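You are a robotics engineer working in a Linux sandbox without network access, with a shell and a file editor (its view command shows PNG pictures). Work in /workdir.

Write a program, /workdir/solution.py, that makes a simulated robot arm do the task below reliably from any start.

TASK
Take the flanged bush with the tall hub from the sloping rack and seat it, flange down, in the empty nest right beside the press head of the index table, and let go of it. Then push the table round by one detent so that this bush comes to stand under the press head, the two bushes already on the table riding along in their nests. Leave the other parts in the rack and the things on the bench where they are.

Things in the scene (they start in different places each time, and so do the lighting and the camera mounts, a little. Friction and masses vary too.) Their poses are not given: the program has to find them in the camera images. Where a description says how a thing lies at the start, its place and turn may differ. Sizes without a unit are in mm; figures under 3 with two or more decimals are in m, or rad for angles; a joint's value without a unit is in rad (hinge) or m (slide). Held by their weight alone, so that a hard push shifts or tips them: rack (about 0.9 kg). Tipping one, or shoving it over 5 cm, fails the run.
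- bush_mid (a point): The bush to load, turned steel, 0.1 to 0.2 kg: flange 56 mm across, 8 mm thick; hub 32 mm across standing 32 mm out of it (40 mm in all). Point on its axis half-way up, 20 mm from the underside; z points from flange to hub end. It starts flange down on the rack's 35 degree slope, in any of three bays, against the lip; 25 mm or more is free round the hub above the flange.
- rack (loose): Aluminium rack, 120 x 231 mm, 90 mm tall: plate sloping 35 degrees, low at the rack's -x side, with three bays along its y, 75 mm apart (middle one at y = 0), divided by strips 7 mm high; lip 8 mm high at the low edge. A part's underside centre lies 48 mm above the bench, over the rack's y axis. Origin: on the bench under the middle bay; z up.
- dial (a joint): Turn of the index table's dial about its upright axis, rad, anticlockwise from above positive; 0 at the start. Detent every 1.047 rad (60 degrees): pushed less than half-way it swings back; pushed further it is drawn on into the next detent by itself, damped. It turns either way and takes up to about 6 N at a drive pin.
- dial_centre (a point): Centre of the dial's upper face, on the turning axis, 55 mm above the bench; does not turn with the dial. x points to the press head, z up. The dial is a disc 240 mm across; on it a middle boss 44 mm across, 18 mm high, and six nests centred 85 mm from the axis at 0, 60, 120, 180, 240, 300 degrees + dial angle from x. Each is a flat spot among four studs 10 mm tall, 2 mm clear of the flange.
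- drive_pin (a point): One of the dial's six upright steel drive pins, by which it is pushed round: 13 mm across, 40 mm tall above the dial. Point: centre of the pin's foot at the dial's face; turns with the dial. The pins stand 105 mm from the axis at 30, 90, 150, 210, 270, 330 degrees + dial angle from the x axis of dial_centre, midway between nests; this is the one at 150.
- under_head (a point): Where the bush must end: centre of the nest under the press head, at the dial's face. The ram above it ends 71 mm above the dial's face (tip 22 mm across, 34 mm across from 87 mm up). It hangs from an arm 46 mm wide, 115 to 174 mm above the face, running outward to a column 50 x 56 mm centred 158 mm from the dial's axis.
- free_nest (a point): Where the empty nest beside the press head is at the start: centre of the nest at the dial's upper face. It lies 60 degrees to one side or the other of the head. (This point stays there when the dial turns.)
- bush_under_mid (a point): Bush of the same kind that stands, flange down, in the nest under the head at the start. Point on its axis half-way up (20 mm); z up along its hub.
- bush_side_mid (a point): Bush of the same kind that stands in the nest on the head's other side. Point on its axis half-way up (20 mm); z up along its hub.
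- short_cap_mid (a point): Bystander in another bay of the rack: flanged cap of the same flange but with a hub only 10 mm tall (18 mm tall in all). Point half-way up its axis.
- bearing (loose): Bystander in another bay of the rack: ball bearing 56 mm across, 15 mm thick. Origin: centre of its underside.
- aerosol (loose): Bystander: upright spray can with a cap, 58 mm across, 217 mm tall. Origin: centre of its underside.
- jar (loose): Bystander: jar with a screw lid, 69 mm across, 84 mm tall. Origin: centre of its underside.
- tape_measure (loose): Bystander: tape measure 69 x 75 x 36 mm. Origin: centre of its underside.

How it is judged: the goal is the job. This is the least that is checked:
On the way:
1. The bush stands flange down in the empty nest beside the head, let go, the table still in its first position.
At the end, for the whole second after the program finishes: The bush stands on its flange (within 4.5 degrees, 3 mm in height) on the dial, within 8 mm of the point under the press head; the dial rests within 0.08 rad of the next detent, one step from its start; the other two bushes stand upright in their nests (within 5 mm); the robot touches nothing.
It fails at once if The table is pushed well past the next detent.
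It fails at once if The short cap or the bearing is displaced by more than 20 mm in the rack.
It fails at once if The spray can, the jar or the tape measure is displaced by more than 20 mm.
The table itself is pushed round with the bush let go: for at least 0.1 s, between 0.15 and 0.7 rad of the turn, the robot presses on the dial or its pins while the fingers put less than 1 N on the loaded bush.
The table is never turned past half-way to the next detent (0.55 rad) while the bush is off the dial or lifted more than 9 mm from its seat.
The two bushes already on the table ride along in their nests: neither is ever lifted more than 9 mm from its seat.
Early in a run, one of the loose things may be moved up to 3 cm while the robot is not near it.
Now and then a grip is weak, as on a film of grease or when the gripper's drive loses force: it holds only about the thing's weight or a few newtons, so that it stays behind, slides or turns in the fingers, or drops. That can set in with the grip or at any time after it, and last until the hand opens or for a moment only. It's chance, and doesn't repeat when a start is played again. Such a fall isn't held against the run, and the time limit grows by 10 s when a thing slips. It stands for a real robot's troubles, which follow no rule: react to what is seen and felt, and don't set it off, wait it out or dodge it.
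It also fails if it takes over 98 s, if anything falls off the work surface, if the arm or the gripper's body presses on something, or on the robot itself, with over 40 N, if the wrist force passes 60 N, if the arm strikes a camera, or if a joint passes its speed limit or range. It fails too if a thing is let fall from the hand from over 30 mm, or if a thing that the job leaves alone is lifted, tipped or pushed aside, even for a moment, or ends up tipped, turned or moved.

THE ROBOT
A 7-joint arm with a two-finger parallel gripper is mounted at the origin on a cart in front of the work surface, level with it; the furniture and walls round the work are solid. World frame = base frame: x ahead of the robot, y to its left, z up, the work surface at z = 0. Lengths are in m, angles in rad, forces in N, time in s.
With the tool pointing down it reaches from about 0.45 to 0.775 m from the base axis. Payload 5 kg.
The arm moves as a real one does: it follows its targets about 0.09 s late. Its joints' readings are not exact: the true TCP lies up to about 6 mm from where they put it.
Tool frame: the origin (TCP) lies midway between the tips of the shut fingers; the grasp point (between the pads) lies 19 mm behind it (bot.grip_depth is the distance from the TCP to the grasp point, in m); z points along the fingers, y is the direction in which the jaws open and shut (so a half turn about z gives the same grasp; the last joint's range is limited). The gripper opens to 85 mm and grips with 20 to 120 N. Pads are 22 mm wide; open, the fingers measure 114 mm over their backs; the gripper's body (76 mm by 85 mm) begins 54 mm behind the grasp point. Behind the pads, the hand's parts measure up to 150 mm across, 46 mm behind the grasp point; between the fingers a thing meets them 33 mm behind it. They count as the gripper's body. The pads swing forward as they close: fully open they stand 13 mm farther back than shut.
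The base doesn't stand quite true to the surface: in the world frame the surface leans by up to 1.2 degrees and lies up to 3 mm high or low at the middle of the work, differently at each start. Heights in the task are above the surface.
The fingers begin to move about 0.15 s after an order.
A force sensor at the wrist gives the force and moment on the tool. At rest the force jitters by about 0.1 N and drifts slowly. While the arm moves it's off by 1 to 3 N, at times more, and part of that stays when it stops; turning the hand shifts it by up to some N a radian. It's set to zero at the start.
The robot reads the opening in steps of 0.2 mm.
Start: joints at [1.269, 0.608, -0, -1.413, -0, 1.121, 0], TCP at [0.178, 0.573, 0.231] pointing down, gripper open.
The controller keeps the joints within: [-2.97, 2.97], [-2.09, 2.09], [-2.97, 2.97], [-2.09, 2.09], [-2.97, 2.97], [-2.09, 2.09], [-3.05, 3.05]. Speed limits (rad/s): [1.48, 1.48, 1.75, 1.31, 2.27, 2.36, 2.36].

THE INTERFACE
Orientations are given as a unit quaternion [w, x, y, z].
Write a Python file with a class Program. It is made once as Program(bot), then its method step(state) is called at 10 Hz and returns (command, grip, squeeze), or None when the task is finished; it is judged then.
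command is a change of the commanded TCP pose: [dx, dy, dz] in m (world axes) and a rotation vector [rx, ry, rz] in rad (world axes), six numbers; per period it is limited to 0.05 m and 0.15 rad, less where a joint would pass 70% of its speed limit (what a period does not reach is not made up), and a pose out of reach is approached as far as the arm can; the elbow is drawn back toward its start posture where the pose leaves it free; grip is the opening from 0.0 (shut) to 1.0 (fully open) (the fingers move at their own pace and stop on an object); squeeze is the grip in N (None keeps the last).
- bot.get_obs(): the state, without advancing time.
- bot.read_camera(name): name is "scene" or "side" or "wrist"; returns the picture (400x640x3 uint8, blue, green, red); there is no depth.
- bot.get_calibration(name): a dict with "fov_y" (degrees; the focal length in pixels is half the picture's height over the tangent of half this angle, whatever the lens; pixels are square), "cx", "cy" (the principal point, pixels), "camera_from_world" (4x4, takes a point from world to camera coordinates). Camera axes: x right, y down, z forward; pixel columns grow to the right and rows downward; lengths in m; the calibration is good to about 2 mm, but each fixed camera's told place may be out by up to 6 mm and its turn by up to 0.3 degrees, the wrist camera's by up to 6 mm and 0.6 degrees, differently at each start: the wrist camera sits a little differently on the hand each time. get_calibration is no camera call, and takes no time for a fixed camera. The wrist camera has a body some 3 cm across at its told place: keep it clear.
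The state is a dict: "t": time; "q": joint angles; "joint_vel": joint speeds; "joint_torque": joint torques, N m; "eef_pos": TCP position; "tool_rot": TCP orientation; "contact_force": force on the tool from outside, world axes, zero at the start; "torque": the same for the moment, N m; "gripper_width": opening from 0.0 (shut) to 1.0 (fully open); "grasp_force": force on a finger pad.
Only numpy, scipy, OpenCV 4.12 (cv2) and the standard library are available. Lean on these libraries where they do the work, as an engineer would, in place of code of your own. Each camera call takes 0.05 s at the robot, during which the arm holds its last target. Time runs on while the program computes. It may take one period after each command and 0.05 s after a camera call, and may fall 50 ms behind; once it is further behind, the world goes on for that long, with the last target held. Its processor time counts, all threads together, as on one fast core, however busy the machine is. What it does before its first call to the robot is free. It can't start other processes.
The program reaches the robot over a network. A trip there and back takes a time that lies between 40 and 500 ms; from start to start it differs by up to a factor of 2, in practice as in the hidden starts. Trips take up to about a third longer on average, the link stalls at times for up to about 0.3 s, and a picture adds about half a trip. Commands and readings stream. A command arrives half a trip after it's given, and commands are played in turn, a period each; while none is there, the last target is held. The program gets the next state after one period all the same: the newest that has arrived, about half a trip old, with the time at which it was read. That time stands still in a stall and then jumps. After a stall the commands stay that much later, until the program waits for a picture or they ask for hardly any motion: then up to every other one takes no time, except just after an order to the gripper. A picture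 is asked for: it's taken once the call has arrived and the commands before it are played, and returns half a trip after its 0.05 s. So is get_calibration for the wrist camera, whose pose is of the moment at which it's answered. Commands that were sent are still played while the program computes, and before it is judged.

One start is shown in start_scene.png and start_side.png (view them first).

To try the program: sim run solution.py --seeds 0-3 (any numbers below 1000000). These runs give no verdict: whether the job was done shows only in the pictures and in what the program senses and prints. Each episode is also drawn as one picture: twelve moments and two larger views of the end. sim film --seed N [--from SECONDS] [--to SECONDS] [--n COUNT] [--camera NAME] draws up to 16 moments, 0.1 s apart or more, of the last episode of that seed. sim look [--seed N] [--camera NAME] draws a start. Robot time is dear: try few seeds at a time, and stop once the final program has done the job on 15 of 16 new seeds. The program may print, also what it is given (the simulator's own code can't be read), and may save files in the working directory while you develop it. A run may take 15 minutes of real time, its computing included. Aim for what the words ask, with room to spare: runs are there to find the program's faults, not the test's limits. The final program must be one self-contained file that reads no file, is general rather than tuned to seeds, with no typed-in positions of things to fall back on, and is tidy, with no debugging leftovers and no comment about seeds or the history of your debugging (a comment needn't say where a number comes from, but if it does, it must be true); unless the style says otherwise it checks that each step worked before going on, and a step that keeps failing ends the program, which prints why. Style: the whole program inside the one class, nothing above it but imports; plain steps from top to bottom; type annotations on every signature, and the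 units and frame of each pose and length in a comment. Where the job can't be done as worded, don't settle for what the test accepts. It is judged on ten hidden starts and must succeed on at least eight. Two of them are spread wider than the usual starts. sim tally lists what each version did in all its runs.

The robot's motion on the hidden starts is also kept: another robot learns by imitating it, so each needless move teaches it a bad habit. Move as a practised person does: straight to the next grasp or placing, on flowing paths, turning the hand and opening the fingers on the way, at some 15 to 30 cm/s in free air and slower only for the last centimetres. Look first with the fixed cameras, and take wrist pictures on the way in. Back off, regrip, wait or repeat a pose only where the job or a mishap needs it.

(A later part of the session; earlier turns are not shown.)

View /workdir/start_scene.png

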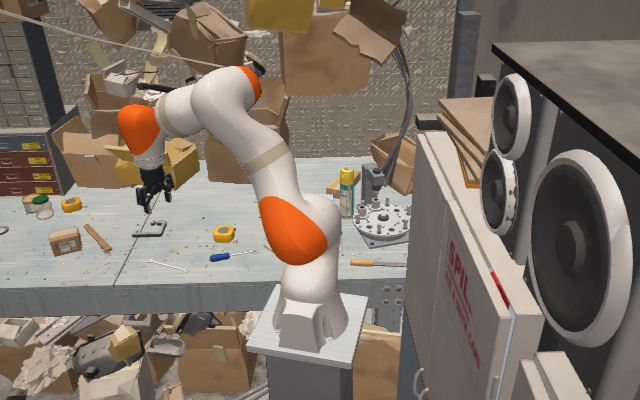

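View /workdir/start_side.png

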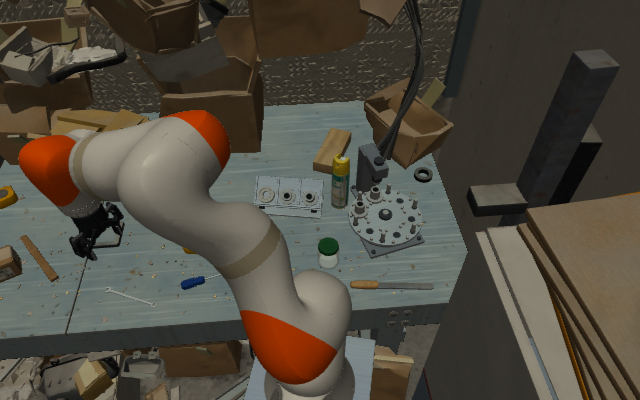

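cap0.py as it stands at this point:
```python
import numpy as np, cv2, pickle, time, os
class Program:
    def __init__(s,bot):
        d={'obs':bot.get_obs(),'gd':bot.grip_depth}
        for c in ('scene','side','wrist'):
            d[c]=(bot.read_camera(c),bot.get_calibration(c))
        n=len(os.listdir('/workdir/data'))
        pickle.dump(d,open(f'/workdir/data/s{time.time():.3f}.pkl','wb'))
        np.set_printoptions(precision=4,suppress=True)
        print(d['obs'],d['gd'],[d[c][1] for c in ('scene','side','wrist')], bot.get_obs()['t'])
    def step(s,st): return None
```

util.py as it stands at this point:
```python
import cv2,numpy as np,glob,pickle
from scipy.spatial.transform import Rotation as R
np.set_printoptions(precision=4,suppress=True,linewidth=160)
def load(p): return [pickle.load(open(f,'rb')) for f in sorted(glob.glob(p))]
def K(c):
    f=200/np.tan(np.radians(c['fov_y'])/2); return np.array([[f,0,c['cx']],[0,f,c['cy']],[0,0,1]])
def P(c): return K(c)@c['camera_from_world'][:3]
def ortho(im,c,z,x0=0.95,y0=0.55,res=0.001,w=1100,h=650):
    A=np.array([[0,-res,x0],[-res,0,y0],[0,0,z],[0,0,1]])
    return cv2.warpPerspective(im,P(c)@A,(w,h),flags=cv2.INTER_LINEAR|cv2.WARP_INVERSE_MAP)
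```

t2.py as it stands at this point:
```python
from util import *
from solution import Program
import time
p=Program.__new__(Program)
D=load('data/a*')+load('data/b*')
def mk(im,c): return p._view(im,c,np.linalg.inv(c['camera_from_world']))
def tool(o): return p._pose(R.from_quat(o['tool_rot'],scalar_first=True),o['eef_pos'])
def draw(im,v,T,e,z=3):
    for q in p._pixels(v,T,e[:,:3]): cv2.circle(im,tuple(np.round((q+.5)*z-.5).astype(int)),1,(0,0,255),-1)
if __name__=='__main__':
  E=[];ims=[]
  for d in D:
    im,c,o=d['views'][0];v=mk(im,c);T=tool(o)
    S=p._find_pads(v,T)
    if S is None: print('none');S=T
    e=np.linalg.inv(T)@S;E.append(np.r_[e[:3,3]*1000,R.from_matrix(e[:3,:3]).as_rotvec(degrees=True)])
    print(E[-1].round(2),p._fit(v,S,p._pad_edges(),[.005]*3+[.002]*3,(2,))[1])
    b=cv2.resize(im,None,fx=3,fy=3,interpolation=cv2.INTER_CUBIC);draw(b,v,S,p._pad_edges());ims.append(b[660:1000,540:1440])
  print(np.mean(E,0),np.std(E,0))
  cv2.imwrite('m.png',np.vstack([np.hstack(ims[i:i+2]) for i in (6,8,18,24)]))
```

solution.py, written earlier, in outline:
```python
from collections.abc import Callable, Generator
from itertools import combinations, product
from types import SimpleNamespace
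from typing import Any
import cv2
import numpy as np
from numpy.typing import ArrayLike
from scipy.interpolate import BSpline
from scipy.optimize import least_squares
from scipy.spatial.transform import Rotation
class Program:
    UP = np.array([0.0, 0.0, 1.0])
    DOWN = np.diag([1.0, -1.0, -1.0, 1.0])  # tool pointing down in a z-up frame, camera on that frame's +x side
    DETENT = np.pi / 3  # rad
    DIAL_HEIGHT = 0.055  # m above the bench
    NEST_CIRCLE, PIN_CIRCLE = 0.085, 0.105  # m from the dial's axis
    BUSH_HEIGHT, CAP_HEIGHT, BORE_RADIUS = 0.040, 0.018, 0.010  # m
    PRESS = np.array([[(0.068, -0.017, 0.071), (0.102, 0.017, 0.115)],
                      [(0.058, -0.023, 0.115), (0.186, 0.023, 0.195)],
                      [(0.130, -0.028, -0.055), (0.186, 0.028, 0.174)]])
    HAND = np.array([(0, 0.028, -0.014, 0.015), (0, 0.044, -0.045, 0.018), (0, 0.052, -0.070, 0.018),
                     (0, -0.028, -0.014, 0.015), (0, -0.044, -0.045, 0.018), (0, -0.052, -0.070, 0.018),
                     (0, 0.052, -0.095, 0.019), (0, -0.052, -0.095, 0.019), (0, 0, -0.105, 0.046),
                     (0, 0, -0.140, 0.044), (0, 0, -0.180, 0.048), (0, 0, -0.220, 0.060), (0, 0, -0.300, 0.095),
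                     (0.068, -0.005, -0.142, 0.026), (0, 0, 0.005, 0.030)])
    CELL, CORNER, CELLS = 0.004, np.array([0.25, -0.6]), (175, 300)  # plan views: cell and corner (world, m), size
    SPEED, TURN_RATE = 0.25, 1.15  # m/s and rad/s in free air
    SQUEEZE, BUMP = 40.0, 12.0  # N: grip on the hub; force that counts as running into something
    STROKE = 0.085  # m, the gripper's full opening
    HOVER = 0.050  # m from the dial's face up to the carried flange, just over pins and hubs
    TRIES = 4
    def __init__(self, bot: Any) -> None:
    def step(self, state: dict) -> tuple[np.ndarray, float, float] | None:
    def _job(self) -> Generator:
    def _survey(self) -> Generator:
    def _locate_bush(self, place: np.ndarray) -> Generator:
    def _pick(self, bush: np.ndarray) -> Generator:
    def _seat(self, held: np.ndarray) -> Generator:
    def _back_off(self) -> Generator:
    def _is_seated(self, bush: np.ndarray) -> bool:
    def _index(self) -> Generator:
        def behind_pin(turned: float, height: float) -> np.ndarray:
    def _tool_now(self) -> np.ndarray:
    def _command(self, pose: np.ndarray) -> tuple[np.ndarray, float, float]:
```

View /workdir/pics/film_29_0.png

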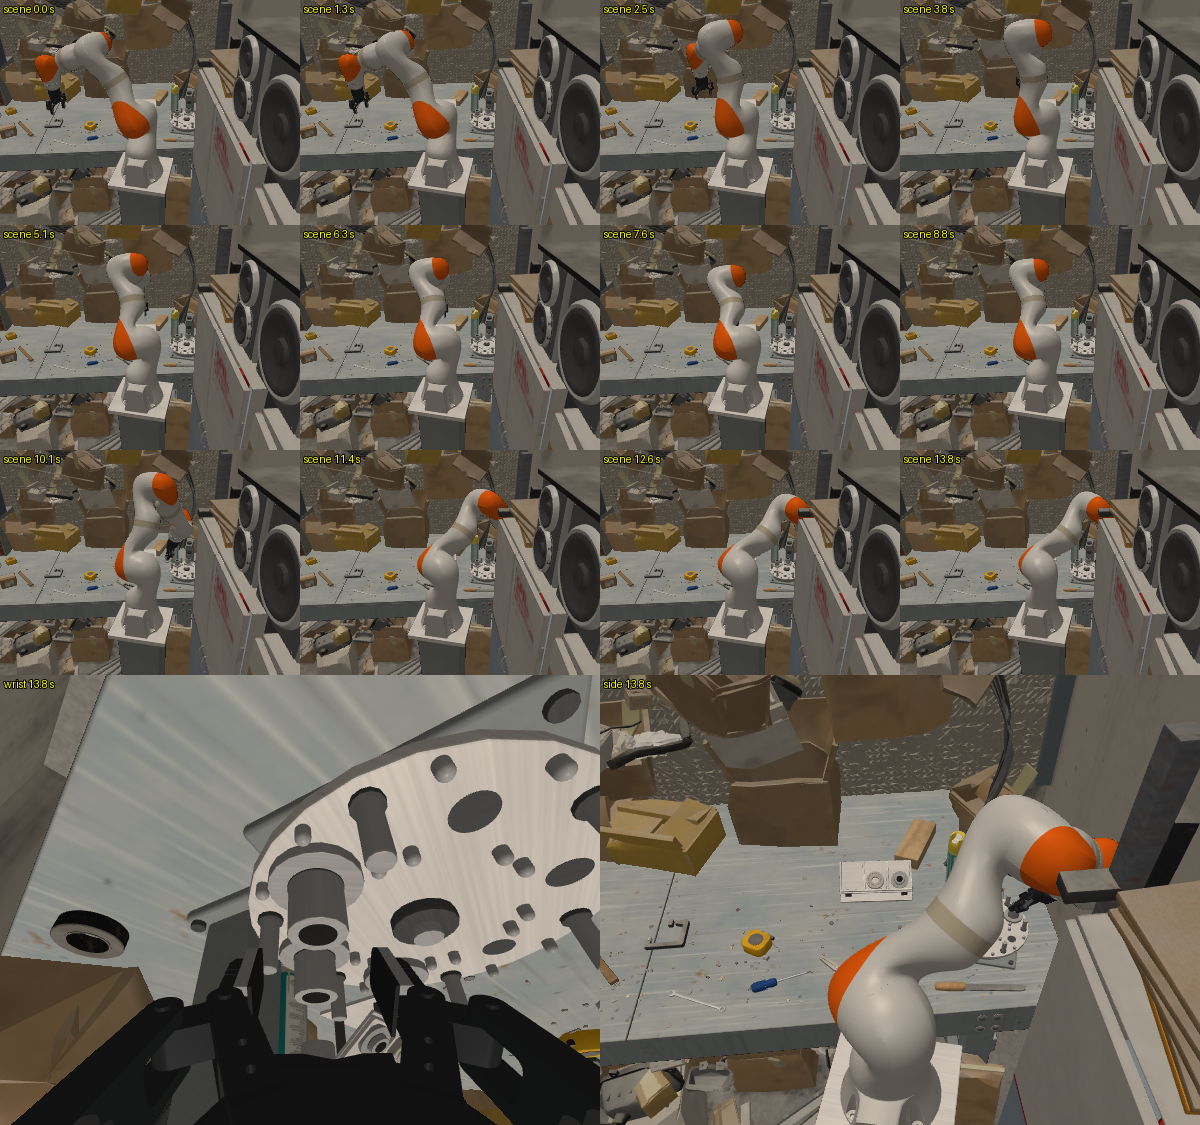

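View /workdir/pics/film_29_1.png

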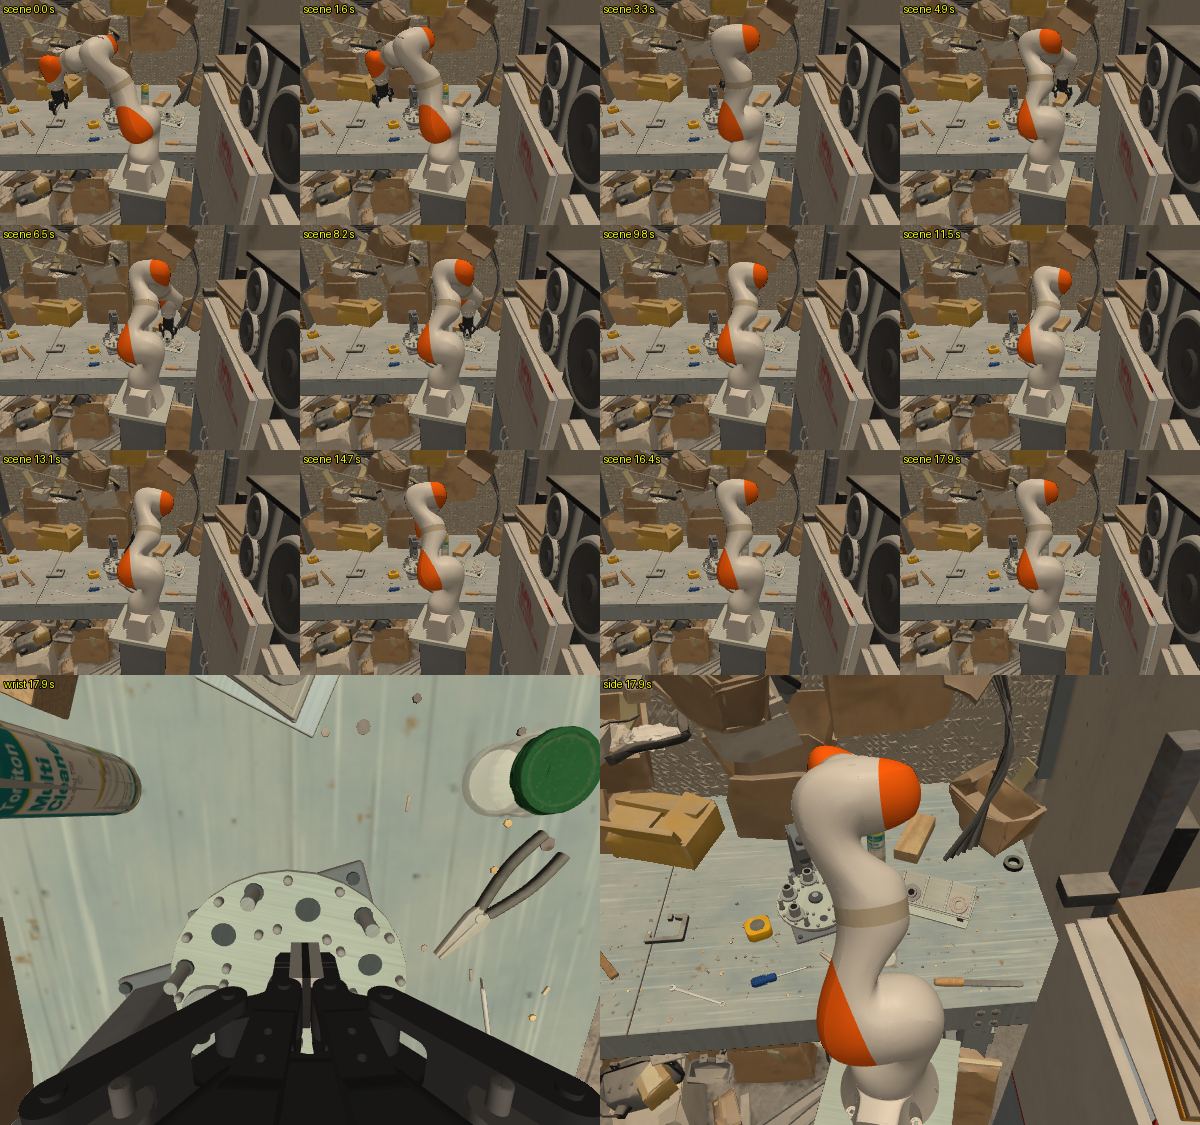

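```bash
cd /workdir; sim run cap0.py --seeds 2 >/dev/null; python3 -c "
from util import *
d=load('data/s*')[0]
z=lambda a:cv2.resize((255*(a/255)**.6).astype(np.uint8),None,fx=3.5,fy=3.5,interpolation=cv2.INTER_CUBIC)
cv2.imwrite('m.png',np.hstack([z(d['side'][0][:,380:]),z(d['scene'][0][:,380:])]))"
```

View /workdir/m.png

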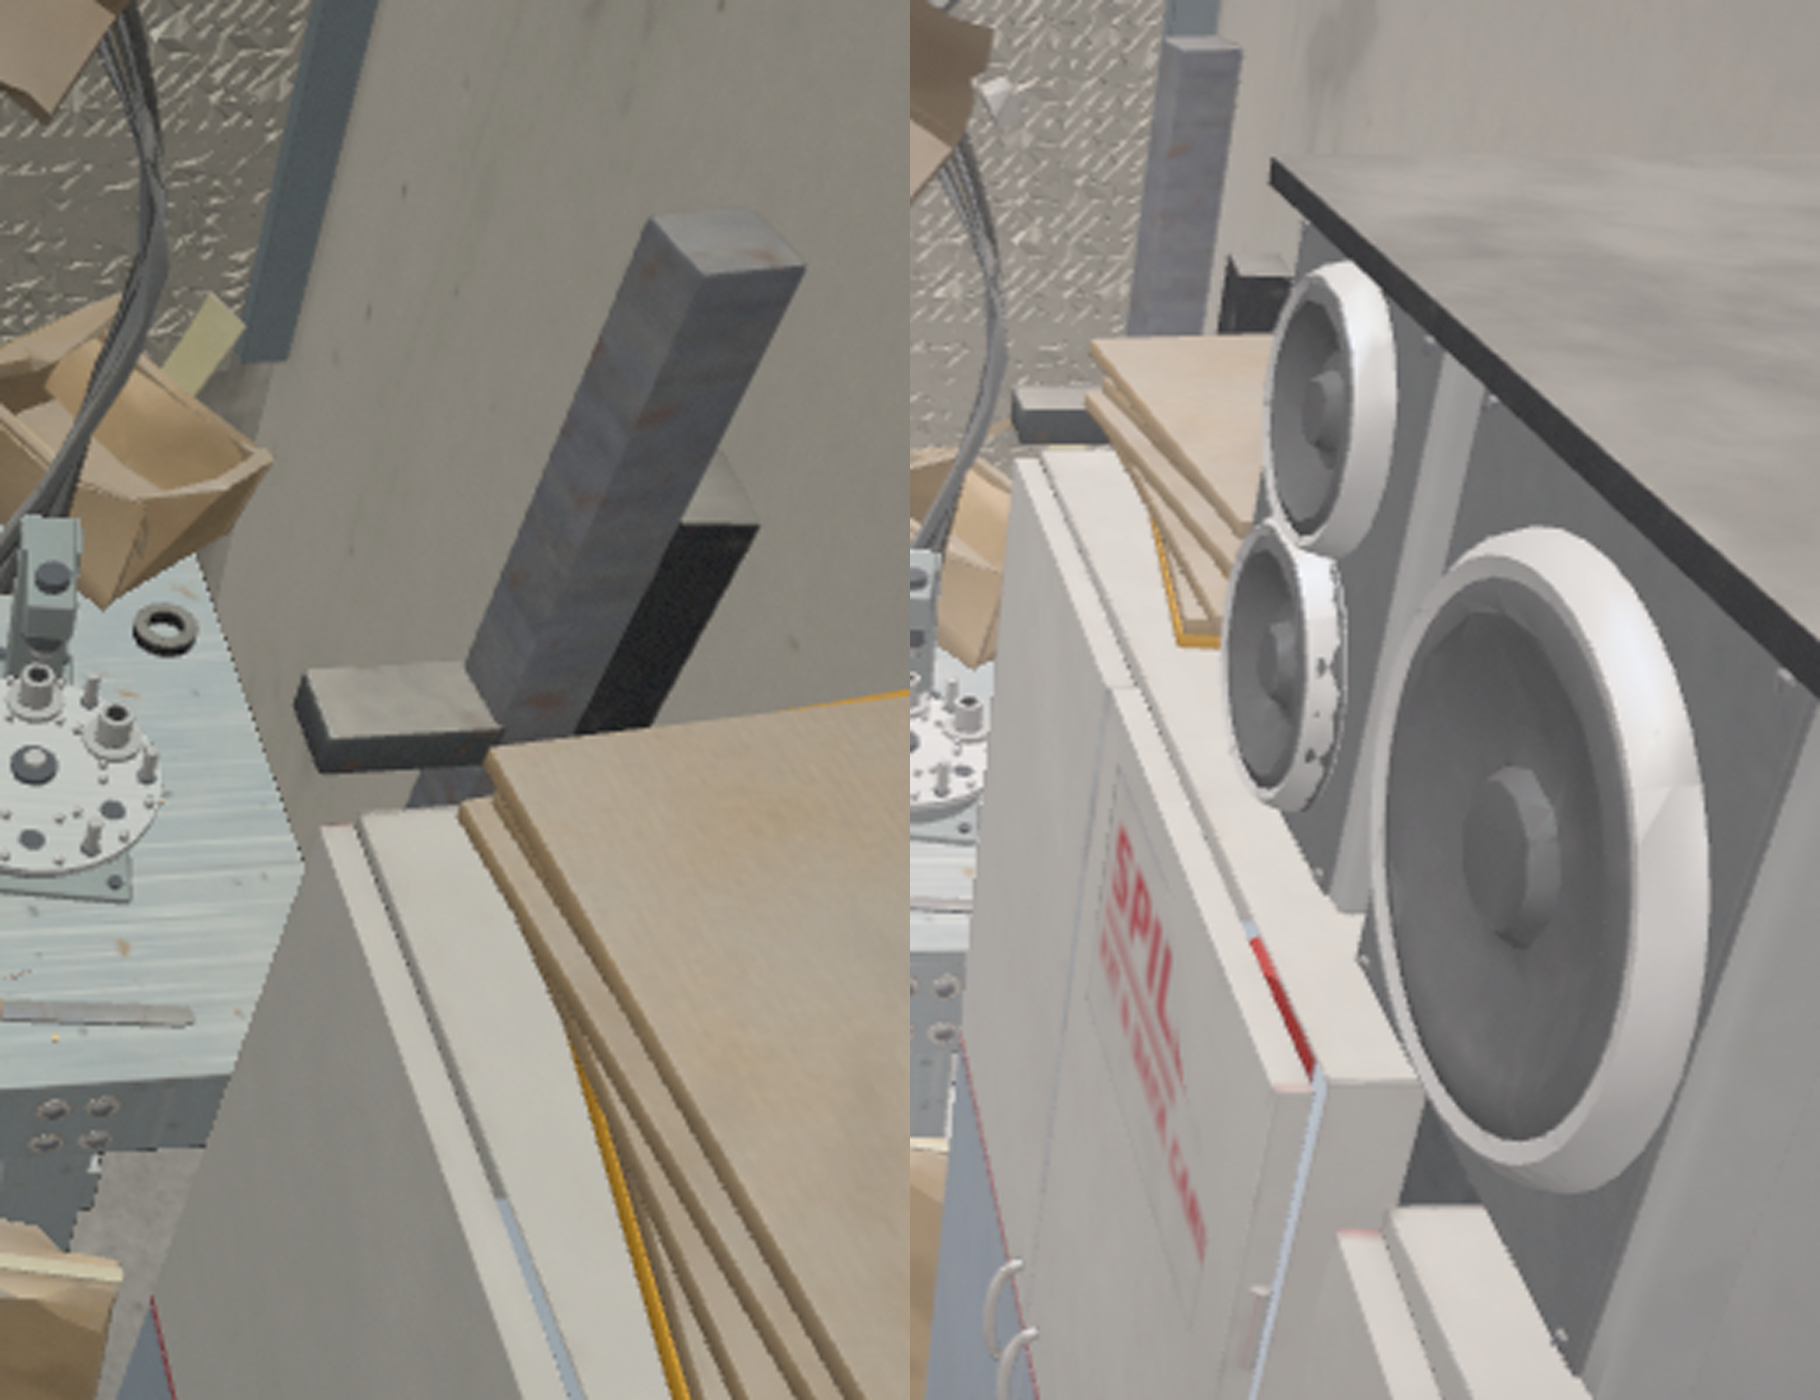

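```bash
cd /workdir; cat > t7.py <<'E'
from util import *
d=load('data/s*')[0]
def tri(n,a,b):
    a=np.array([a[0]/3.5+380-.36,a[1]/3.5-.36]);b=np.array([(b[0]-910)/3.5+380-.36,b[1]/3.5-.36])
    P1,P2=P(d['side'][1]),P(d['scene'][1])
    X=cv2.triangulatePoints(P1,P2,a,b)[:,0];X/=X[3]
    print(n,X[:3].round(3),((P1@X)[:2]/(P1@X)[2]-a).round(1))
tri('bracket far top',(305,670),(1015,389));tri('bracket near top',(332,733),(1027,412));tri('bracket near bottom',(322,772),(1022,443))
tri('post top far',(652,218),(1165,38));tri('post top near l',(706,275),(1177,50));tri('post top near r',(805,265),(1242,48))
tri('cab corner',(322,828),(1015,460));tri('cab seam',(470,1200),(1112,688));tri('board',(488,748),(1090,340));tri('board2',(460,802),(1087,393))
tri('black top',(680,525),(1238,275))
tri('cable',(150,170),(995,290));tri('box',(272,460),(1010,485))
from solution import Program
def fk(q):
    T=R.from_euler('ZY',q[:2]);e=np.array([0,0,.36])+T.apply([0,0,.42]);T=T*R.from_euler('ZY',[q[2],-q[3]]);return e,e+T.apply([0,0,.4])
print(fk([-0.64,0.87,-0.13,-1.44]))
E
python3 t7.py
```

```text
bracket far top [ 0.148 -0.274  0.628] [-0.3  0.1]
bracket near top [ 0.108 -0.287  0.625] [-0.3  0.1]
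bracket near bottom [ 0.101 -0.286  0.603] [-0.6  0.2]
post top far [ 0.16  -0.359  0.889] [-0.1  0.1]
post top near l [ 0.115 -0.37   0.89 ] [-1.5  1. ]
post top near r [ 0.134 -0.411  0.888] [ 0. -0.]
cab corner [ 0.062 -0.285  0.605] [-0.7  0.3]
cab seam [-0.062 -0.374  0.49 ] [-1.2  0.4]
board [ 0.027 -0.332  0.712] [-0.4  0.2]
board2 [ 0.032 -0.332  0.671] [ 0.3 -0.1]
black top [ 0.184 -0.431  0.717] [-0.5  0.3]
cable [ 0.967 -0.18   0.452] [ 0.1 -0. ]
box [ 0.636 -0.269  0.362] [-13.    5.7]
(array([ 0.2575, -0.1917,  0.6308]), array([ 0.4622, -0.4082,  0.3639]))
```

```bash
cd /workdir; cat > cap3.py <<'E'
import numpy as np, cv2, pickle, time, os
from scipy.spatial.transform import Rotation as R
def rot(p): return R.from_rotvec([p[3],p[4],0])*R.from_rotvec([0,0,p[5]])*R.from_rotvec([np.pi,0,0])
class Program:
    def __init__(s,bot):
        s.bot=bot; s.st=bot.get_obs(); s.g=s.run()
    def step(s,st):
        s.st=st
        return next(s.g,None)
    def run(s):
        bot=s.bot;V=[]
        for c in ('side','scene'): V.append((bot.read_camera(c),bot.get_calibration(c)))
        p=np.r_[s.st['eef_pos'],0,0,1.269]
        for q,n in [([.55,.1,.45,-1.0,0,-1.5],35),([.55,-.15,.42,-1.0,0,-1.5],14),([.45,-.1,.5,-1.1,.6,-2.1],16)]:
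            q=np.array(q);u=np.linspace(0,1,n); u=u*u*(3-2*u); last=p
            for k in u[1:]:
                m=p+(q-p)*k
                yield np.r_[m[:3]-last[:3],(rot(m)*rot(last).inv()).as_rotvec()],1.0,None
                last=m
            p=q
            V.append((bot.read_camera('wrist'),bot.get_calibration('wrist')))
        pickle.dump(V,open('/workdir/data/wall.pkl','wb'))
E
sim run cap3.py --seeds 1; python3 -c "
from util import *
V=load('data/wall.pkl')[0]
z=lambda a:cv2.resize((255*(a/255)**.7).astype(np.uint8),None,fx=1.5,fy=1.5,interpolation=cv2.INTER_CUBIC)
cv2.imwrite('m.png',np.vstack([np.hstack([z(V[0][0]),z(V[2][0])]),np.hstack([z(V[3][0]),z(V[4][0])])]))"
```

View /workdir/m.png

```text
seed 1: ran (10.07 s)
  peaks (forces smoothed over 0.04 s; joint_speed as a share of its limit): {'wrist_N': 3.09, 'joint_speed': 0.39}
seed 1 drawn, picture: /workdir/pics/film_31_1.png
1 run
```

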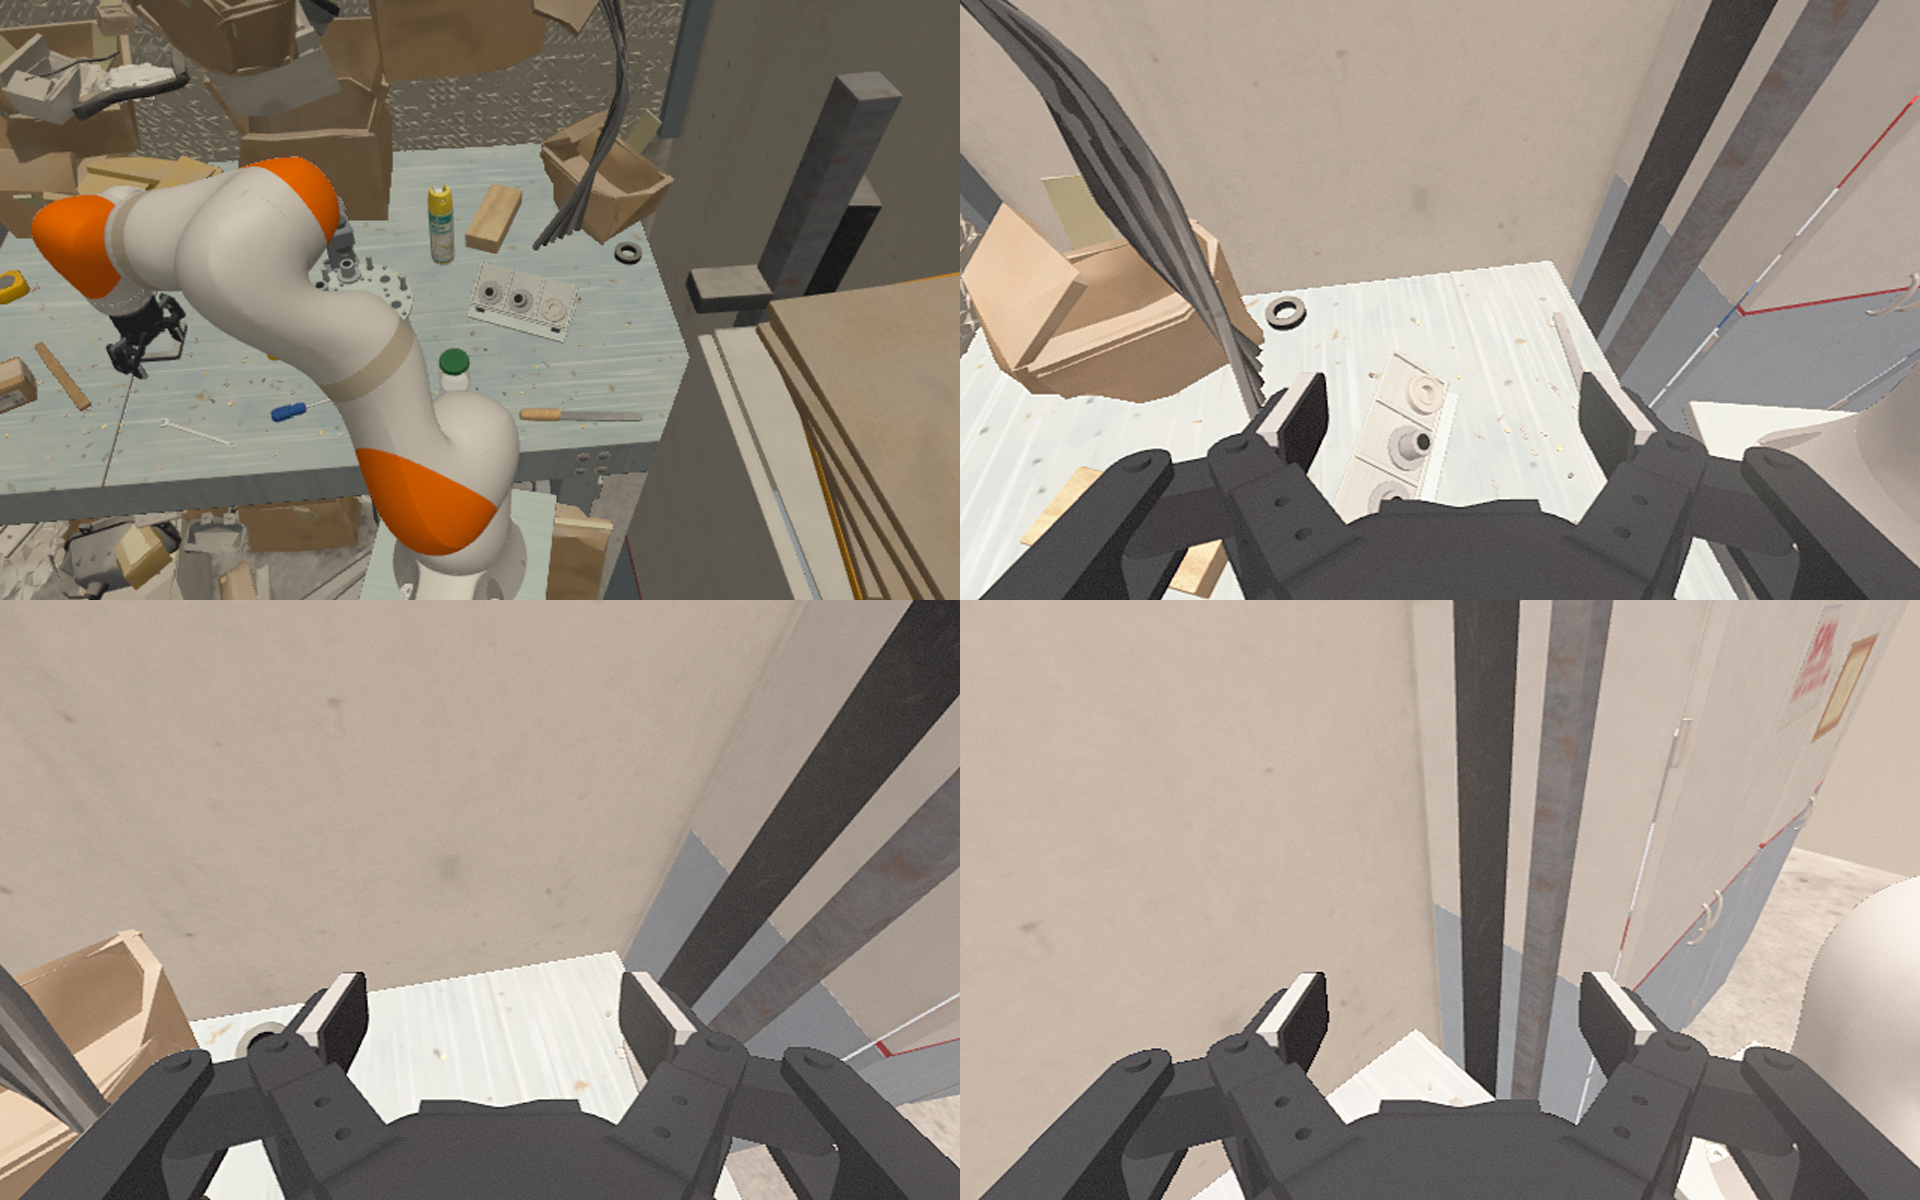

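```bash
cd /workdir; cat > t7.py <<'E'
from util import *
V=load('data/wall.pkl')[0]
off={0:(0,0),2:(960,0),3:(0,600),4:(960,600)}
def tri(n,**k):
    A=[];o=[]
    for key,p in k.items():
        i=int(key[1]);u=(np.array(p)-off[i])/1.5-.17;M=P(V[i][1]);A+=[u[0]*M[2]-M[0],u[1]*M[2]-M[1]];o.append((M,u))
    X=np.linalg.svd(np.array(A))[2][-1];X/=X[3]
    print(n,X[:3].round(3),[((M@X)[:2]/(M@X)[2]-u).round(1) for M,u in o])
tri('stain1',v2=(1341,54),v3=(335,702))
tri('stain2',v2=(1419,198),v3=(449,867))
tri('stain3',v2=(1503,210),v3=(549,890),v4=(1346,1004))
tri('blue corner',v2=(1616,175),v3=(691,830),v4=(1433,905))
tri('bench corner',v2=(1551,261),v3=(616,952),v4=(1416,1030))
tri('cable end',v0=(538,245),v2=(1262,405))
tri('cable end2',v0=(580,228),v2=(1262,345))
tri('box corner',v0=(673,180),v2=(1203,222),v3=(135,931))
tri('box corner2',v0=(612,193),v2=(1245,340))
tri('red corner',v2=(1740,315),v3=(888,1056))
tri('blackpost/blue',v2=(1642,213),v3=(727,872),v4=(1461,915))
E
python3 t7.py
```

```text
stain1 [ 0.747 -0.568  0.325] [array([0.1, 0.1]), array([-0.1, -0.1])]
stain2 [ 0.617 -0.6    0.032] [array([0.4, 0.1]), array([-0.5, -0.1])]
stain3 [ 0.437 -0.538  0.057] [array([0.4, 1.2]), array([ 3.7, -0. ]), array([-4.1,  0.2])]
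blue corner [ 0.15  -0.739  0.044] [array([-0. , -0.3]), array([-0.4,  0.3]), array([ 0.4, -0.1])]
bench corner [ 0.328 -0.473 -0.011] [array([ 0.5, -0.1]), array([-0.3, -0.4]), array([-0. ,  0.5])]
cable end [ 0.772 -0.06   0.048] [array([ 1.4, -1.4]), array([5.3, 9.2])]
cable end2 [ 0.802 -0.15   0.084] [array([ 0.1, -0.1]), array([0.2, 0.4])]
box corner [ 0.966 -0.361  0.125] [array([-0.3,  0.1]), array([-2.8, -0.9]), array([ 3.5, -1. ])]
box corner2 [ 0.87  -0.204  0.119] [array([-3.9,  5. ]), array([-16.5, -28.6])]
red corner [ 0.059 -0.279  0.078] [array([ 1.2, -0.9]), array([-1.6,  1.2])]
blackpost/blue [ 0.07  -0.705 -0.018] [array([ 0.1, -4.5]), array([-3.9, -3.1]), array([5.9, 4.9])]
```

```bash
cd /workdir; cat > t8.py <<'E'
from t2 import *
import sys
r=load('data/r*')[-1]
def vw(k): return p._view(k['im'],k['lens'],k['tool']@k['mount'])
ims=[]
for i in (1,2,3,4):
    k=r['pics'][i];v=vw(k);b=cv2.resize(k['im'],None,fx=1.5,fy=1.5,interpolation=cv2.INTER_CUBIC)
    if i>=2: draw(b,v,k['dial'],p._dial_edges(v,k['dial'],k['side']*np.arange(1,5)),1.5)
    if i==2: draw(b,v,k['tool']@k['held'],p._part_edges(.04),1.5)
    ims.append(b)
cv2.imwrite('m.png',np.vstack([np.hstack(ims[:2]),np.hstack(ims[2:])]))
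for st,T,o in r['log'][55:]:
    print(round(st['t'],2),st['eef_pos'].round(4),T[:3,3].round(4),st['contact_force'].round(1),round(st['gripper_width']*85,1),round(st['grasp_force'],1),o)
E
python3 t8.py
```

View /workdir/m.png

```text
7.43 [ 0.5681 -0.0316  0.0582] [ 0.5681 -0.0317  0.0581] [-2.5  0.7  6.8] 30.8 39.1 0.0
7.53 [ 0.5681 -0.0316  0.0582] [ 0.5681 -0.0317  0.0606] [-2.8  0.6  6.3] 30.8 39.1 0.0
7.62 [ 0.5681 -0.0316  0.0582] [ 0.5681 -0.0315  0.0668] [-2.6  0.6  6.6] 30.8 39.1 0.0
7.72 [ 0.5681 -0.0316  0.0582] [ 0.5682 -0.0304  0.0799] [-2.8  0.3  6.9] 30.8 39.1 0.0
7.79 [ 0.5681 -0.0316  0.0582] [ 0.5686 -0.0255  0.1021] [-2.9  0.1  6.7] 30.8 39.1 0.0
7.92 [ 0.568  -0.0316  0.0598] [ 0.5695 -0.0146  0.1236] [-1.1 -0.2 -2.4] 30.6 39.6 0.0
8.0 [ 0.568  -0.0315  0.0637] [0.5708 0.0026 0.1403] [-0.5  0.4 -2. ] 30.6 39.6 0.0
8.12 [ 0.568  -0.0304  0.0768] [0.5725 0.0243 0.1508] [-0.1 -0.5 -4.3] 30.6 39.6 0.0
8.22 [ 0.5685 -0.0263  0.0961] [0.5744 0.0478 0.1561] [-1.3 -0.7 -1.8] 30.6 39.6 0.0
8.32 [ 0.5693 -0.0181  0.1158] [0.5762 0.0717 0.1582] [-1.6 -1.3 -0.2] 30.6 39.6 0.0
8.42 [ 0.5706 -0.0032  0.1341] [0.5781 0.0955 0.1584] [-0.6 -0.8  1.6] 30.6 39.6 0.0
8.52 [0.5722 0.0169 0.1468] [0.58   0.1194 0.1577] [-1.7  0.   0.3] 30.6 39.6 0.0
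8.62 [0.5739 0.0396 0.154 ] [0.5819 0.1433 0.1565] [-0.7  0.9 -1.3] 30.6 39.6 0.0
8.71 [0.5756 0.0613 0.1571] [0.5837 0.1671 0.1548] [-0.8 -0.1 -1.3] 30.6 39.6 0.0
8.81 [0.5774 0.0852 0.1581] [0.5856 0.191  0.1525] [-0.2 -0.2 -1.1] 30.6 39.6 0.0
8.93 [0.5796 0.1131 0.1577] [0.5875 0.2149 0.1492] [-1.7  0.6 -2. ] 30.6 39.6 0.0
9.03 [0.5815 0.1369 0.1567] [0.5894 0.2385 0.1446] [-1.1 -0.4 -1.8] 30.6 39.6 0.0
9.12 [0.5833 0.1608 0.1551] [0.5912 0.2618 0.1381] [-1.3  0.8 -0.5] 30.6 39.6 0.0
9.22 [0.5852 0.1847 0.1529] [0.5924 0.2777 0.1315] [ 0.5  0.6 -0.8] 30.6 39.6 0.0
9.32 [0.5871 0.2086 0.1498] [0.5931 0.2867 0.1264] [-1.3  0.4 -0.7] 30.6 39.7 0.0
9.41 [0.5886 0.2283 0.1464] [0.5934 0.2895 0.1244] [-1.   1.2 -1.7] 30.6 39.7 0.0
9.48 [0.5901 0.246  0.1423] [0.5931 0.2909 0.1207] [-0.9  1.  -1.5] 30.6 39.7 0.0
10.11 [0.5933 0.2895 0.1244] [0.5929 0.293  0.1139] [-1.3  0.6 -1.2] 30.6 39.7 0.0
10.22 [0.5934 0.2895 0.1244] [0.5927 0.2945 0.1052] [-0.9  0.5 -1.5] 30.6 39.7 0.0
10.31 [0.5934 0.2898 0.1238] [0.5926 0.2952 0.0971] [-0.6  0.3 -0.5] 30.6 39.7 0.0
10.43 [0.5932 0.2916 0.1189] [0.5926 0.2954 0.091 ] [-0.6  0.7  0. ] 30.6 39.7 0.0
10.53 [0.593  0.2934 0.1117] [0.5926 0.2955 0.0863] [-0.8  0.5 -1.5] 30.6 39.7 0.0
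10.64 [0.5927 0.2945 0.1051] [0.5926 0.2955 0.0827] [-0.7  0.2 -0.4] 30.6 39.7 0.0
10.72 [0.5928 0.2951 0.0999] [0.5926 0.2956 0.0799] [-0.7  0.5 -1.7] 30.6 39.7 0.0
10.83 [0.5927 0.2954 0.0927] [0.5926 0.2956 0.0778] [-1.   1.3 -1.7] 30.6 39.7 0.0
10.93 [0.5927 0.2956 0.0876] [0.5926 0.2956 0.0766] [-0.8  0.6 -1.5] 30.6 39.7 0.0
11.03 [0.5927 0.2956 0.084 ] [0.5926 0.2956 0.076 ] [-0.7  0.8 -1.5] 30.6 39.7 0.0
11.12 [0.5927 0.2956 0.0809] [0.5926 0.2956 0.0758] [-0.5  0.7 -1.8] 30.6 39.7 0.0
11.24 [0.5927 0.2956 0.0783] [0.5926 0.2956 0.0758] [-1.   0.8 -1.7] 30.6 39.7 0.052
11.29 [0.5927 0.2956 0.0775] [0.5926 0.2956 0.0758] [-0.5  0.3 -1.4] 30.6 39.7 0.052
11.43 [0.5927 0.2957 0.0762] [0.5926 0.2956 0.0758] [-0.3  0.7 -1.5] 30.6 39.7 0.052
11.53 [0.5927 0.2957 0.0759] [0.5926 0.2956 0.0758] [-0.6  0.6 -1.4] 30.6 39.7 0.052
11.63 [0.5927 0.2957 0.0758] [0.5926 0.2956 0.0758] [-0.5  0.6 -1.1] 30.6 39.7 0.052
11.72 [0.5927 0.2957 0.0759] [0.5926 0.2956 0.0758] [-0.5  0.3  0.3] 41.4 0.0 0.052
11.84 [0.5927 0.2957 0.0759] [0.5926 0.2956 0.0782] [-0.6  0.2  0.3] 52.0 0.0 0.052
11.91 [0.5927 0.2957 0.0759] [0.5926 0.2956 0.0841] [-0.5  0.6  0.2] 52.0 0.0 0.052
12.04 [0.5927 0.2957 0.0759] [0.5926 0.2956 0.0967] [-0.2  0.3  0.2] 52.0 0.0 0.052
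12.13 [0.5927 0.2957 0.076 ] [0.5926 0.2956 0.1119] [-0.7  0.4 -0.6] 52.0 0.0 0.052
12.23 [0.5927 0.2957 0.0778] [0.5926 0.2956 0.1223] [-1.1  1.1 -0.7] 52.0 0.0 0.052
12.29 [0.5927 0.2957 0.0803] [0.5926 0.2956 0.1258] [-0.5  0.6  0.2] 52.0 0.0 0.052
12.43 [0.5926 0.2957 0.0935] [0.5874 0.2943 0.1265] [-0.9 -0.1 -0.5] 52.0 0.0 0.0
12.93 [0.5927 0.2957 0.1259] [0.5767 0.2915 0.1278] [-0.9  0.8 -0.1] 52.0 0.0 0.0
13.03 [0.5927 0.2957 0.1259] [0.5606 0.2873 0.1298] [-0.7  0.8  0. ] 52.0 0.0 0.0
13.12 [0.5919 0.2953 0.1258] [0.5418 0.2824 0.1321] [ 0.6  0.6 -0.3] 52.0 0.0 0.0
13.24 [0.5851 0.2935 0.1265] [0.523  0.2775 0.1344] [ 1.3  0.7 -0.5] 47.3 0.0 0.0
13.33 [0.5746 0.2909 0.1276] [0.5042 0.2727 0.1367] [ 1.2  0.5 -0.6] 33.9 0.0 0.0
13.39 [0.5658 0.2887 0.1287] [0.4854 0.2678 0.139 ] [-0.   1.2 -0.6] 25.1 0.0 0.0
13.53 [0.5402 0.2823 0.1318] [0.4666 0.2629 0.14  ] [-0.9  1.  -0.1] 3.9 0.0 0.0
13.62 [0.525  0.2787 0.134 ] [0.4481 0.2582 0.1324] [1.  0.6 0.5] 0.0 0.0 0.0
13.74 [0.5056 0.2732 0.1361] [0.4427 0.2572 0.113 ] [0.7 0.2 1. ] 0.0 0.0 0.0
13.82 [0.4901 0.2693 0.1379] [0.4424 0.2571 0.0992] [ 0.5  0.8 -0.7] 0.0 0.0 0.0
13.92 [0.4728 0.2649 0.1391] [0.4426 0.2569 0.0899] [-0.6  1.1  3. ] 0.0 0.0 0.0
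14.03 [0.4523 0.2599 0.1326] [0.4439 0.2556 0.0822] [-3.5  2.3  3.4] 0.0 0.0 0.0
14.13 [0.4442 0.2581 0.1168] [0.4489 0.251  0.079 ] [-1.9  1.8 -0.9] 0.0 0.0 0.0
14.24 [0.4424 0.2574 0.1012] [0.4551 0.246  0.0788] [-0.7  1.4 -0.2] 0.0 0.0 0.0
14.32 [0.4424 0.257  0.0933] [0.4616 0.2416 0.0786] [-1.   1.6 -0.5] 0.0 0.0 0.0
14.44 [0.4439 0.2554 0.0835] [0.4684 0.2376 0.0784] [-1.9  2.4 -1.7] 0.0 0.0 0.0
14.53 [0.4479 0.2518 0.0799] [0.4755 0.2341 0.0782] [-1.1  1.9 -1.1] 0.0 0.0 0.0
14.61 [0.4522 0.2482 0.079 ] [0.4829 0.2312 0.078 ] [-0.5  1.4 -0. ] 0.0 0.0 0.0
14.74 [0.4605 0.2421 0.0786] [0.4904 0.2288 0.0778] [-6.3  0.9  4.8] -0.0 2.6 0.0
14.82 [0.466  0.2387 0.0785] [0.4981 0.227  0.0776] [-7.1  0.   7. ] -0.0 3.2 0.0
14.93 [0.4736 0.2347 0.0783] [0.5059 0.2258 0.0775] [-8.9 -0.6  7.2] -0.0 3.7 0.0
15.03 [0.4802 0.2319 0.0781] [0.5138 0.2251 0.0773] [-8.4 -2.   7.4] -0.0 3.7 0.0
15.14 [0.4891 0.229  0.0779] [0.5217 0.2251 0.0774] [-6.8 -2.   5.7] -0.0 3.0 0.0
15.22 [0.4949 0.2275 0.0777] [0.5268 0.2252 0.0829] [-5.8 -1.5  3.4] -0.0 2.2 0.0
15.33 [0.5042 0.2259 0.0775] [0.5287 0.2252 0.0907] [-2.2 -0.7  0.6] -0.0 0.7 0.0
15.43 [0.5116 0.2253 0.0774] [0.5298 0.2252 0.1012] [-0.5  0.   0.9] -0.0 0.0 0.0
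15.53 [0.5199 0.2251 0.0778] [0.5307 0.225  0.1172] [-0.5  1.3 -1.4] 0.0 0.0 0.0
15.63 [0.5254 0.2251 0.0821] [0.5315 0.2248 0.1404] [-0.3  0.6 -1.2] 0.0 0.0 0.0
15.72 [0.5279 0.2252 0.0887] [0.5321 0.2245 0.1651] [-0.7  0.9 -1.3] 0.0 0.0 0.0
15.83 [0.5294 0.2251 0.0996] [0.5325 0.2243 0.1827] [-0.8  0.6 -1.7] 0.0 0.0 0.0
15.93 [0.5303 0.225  0.1133] [0.5328 0.2241 0.1933] [-0.6  1.1 -1.9] 0.0 0.0 0.0
16.04 [0.5313 0.2248 0.1382] [0.5328 0.2241 0.1969] [-0.8  0.7 -1.5] 0.0 0.0 0.0
16.13 [0.5321 0.2245 0.1601] [0.5328 0.2241 0.1969] [-1.9  0.4  0.9] 0.0 0.0 0.0
```

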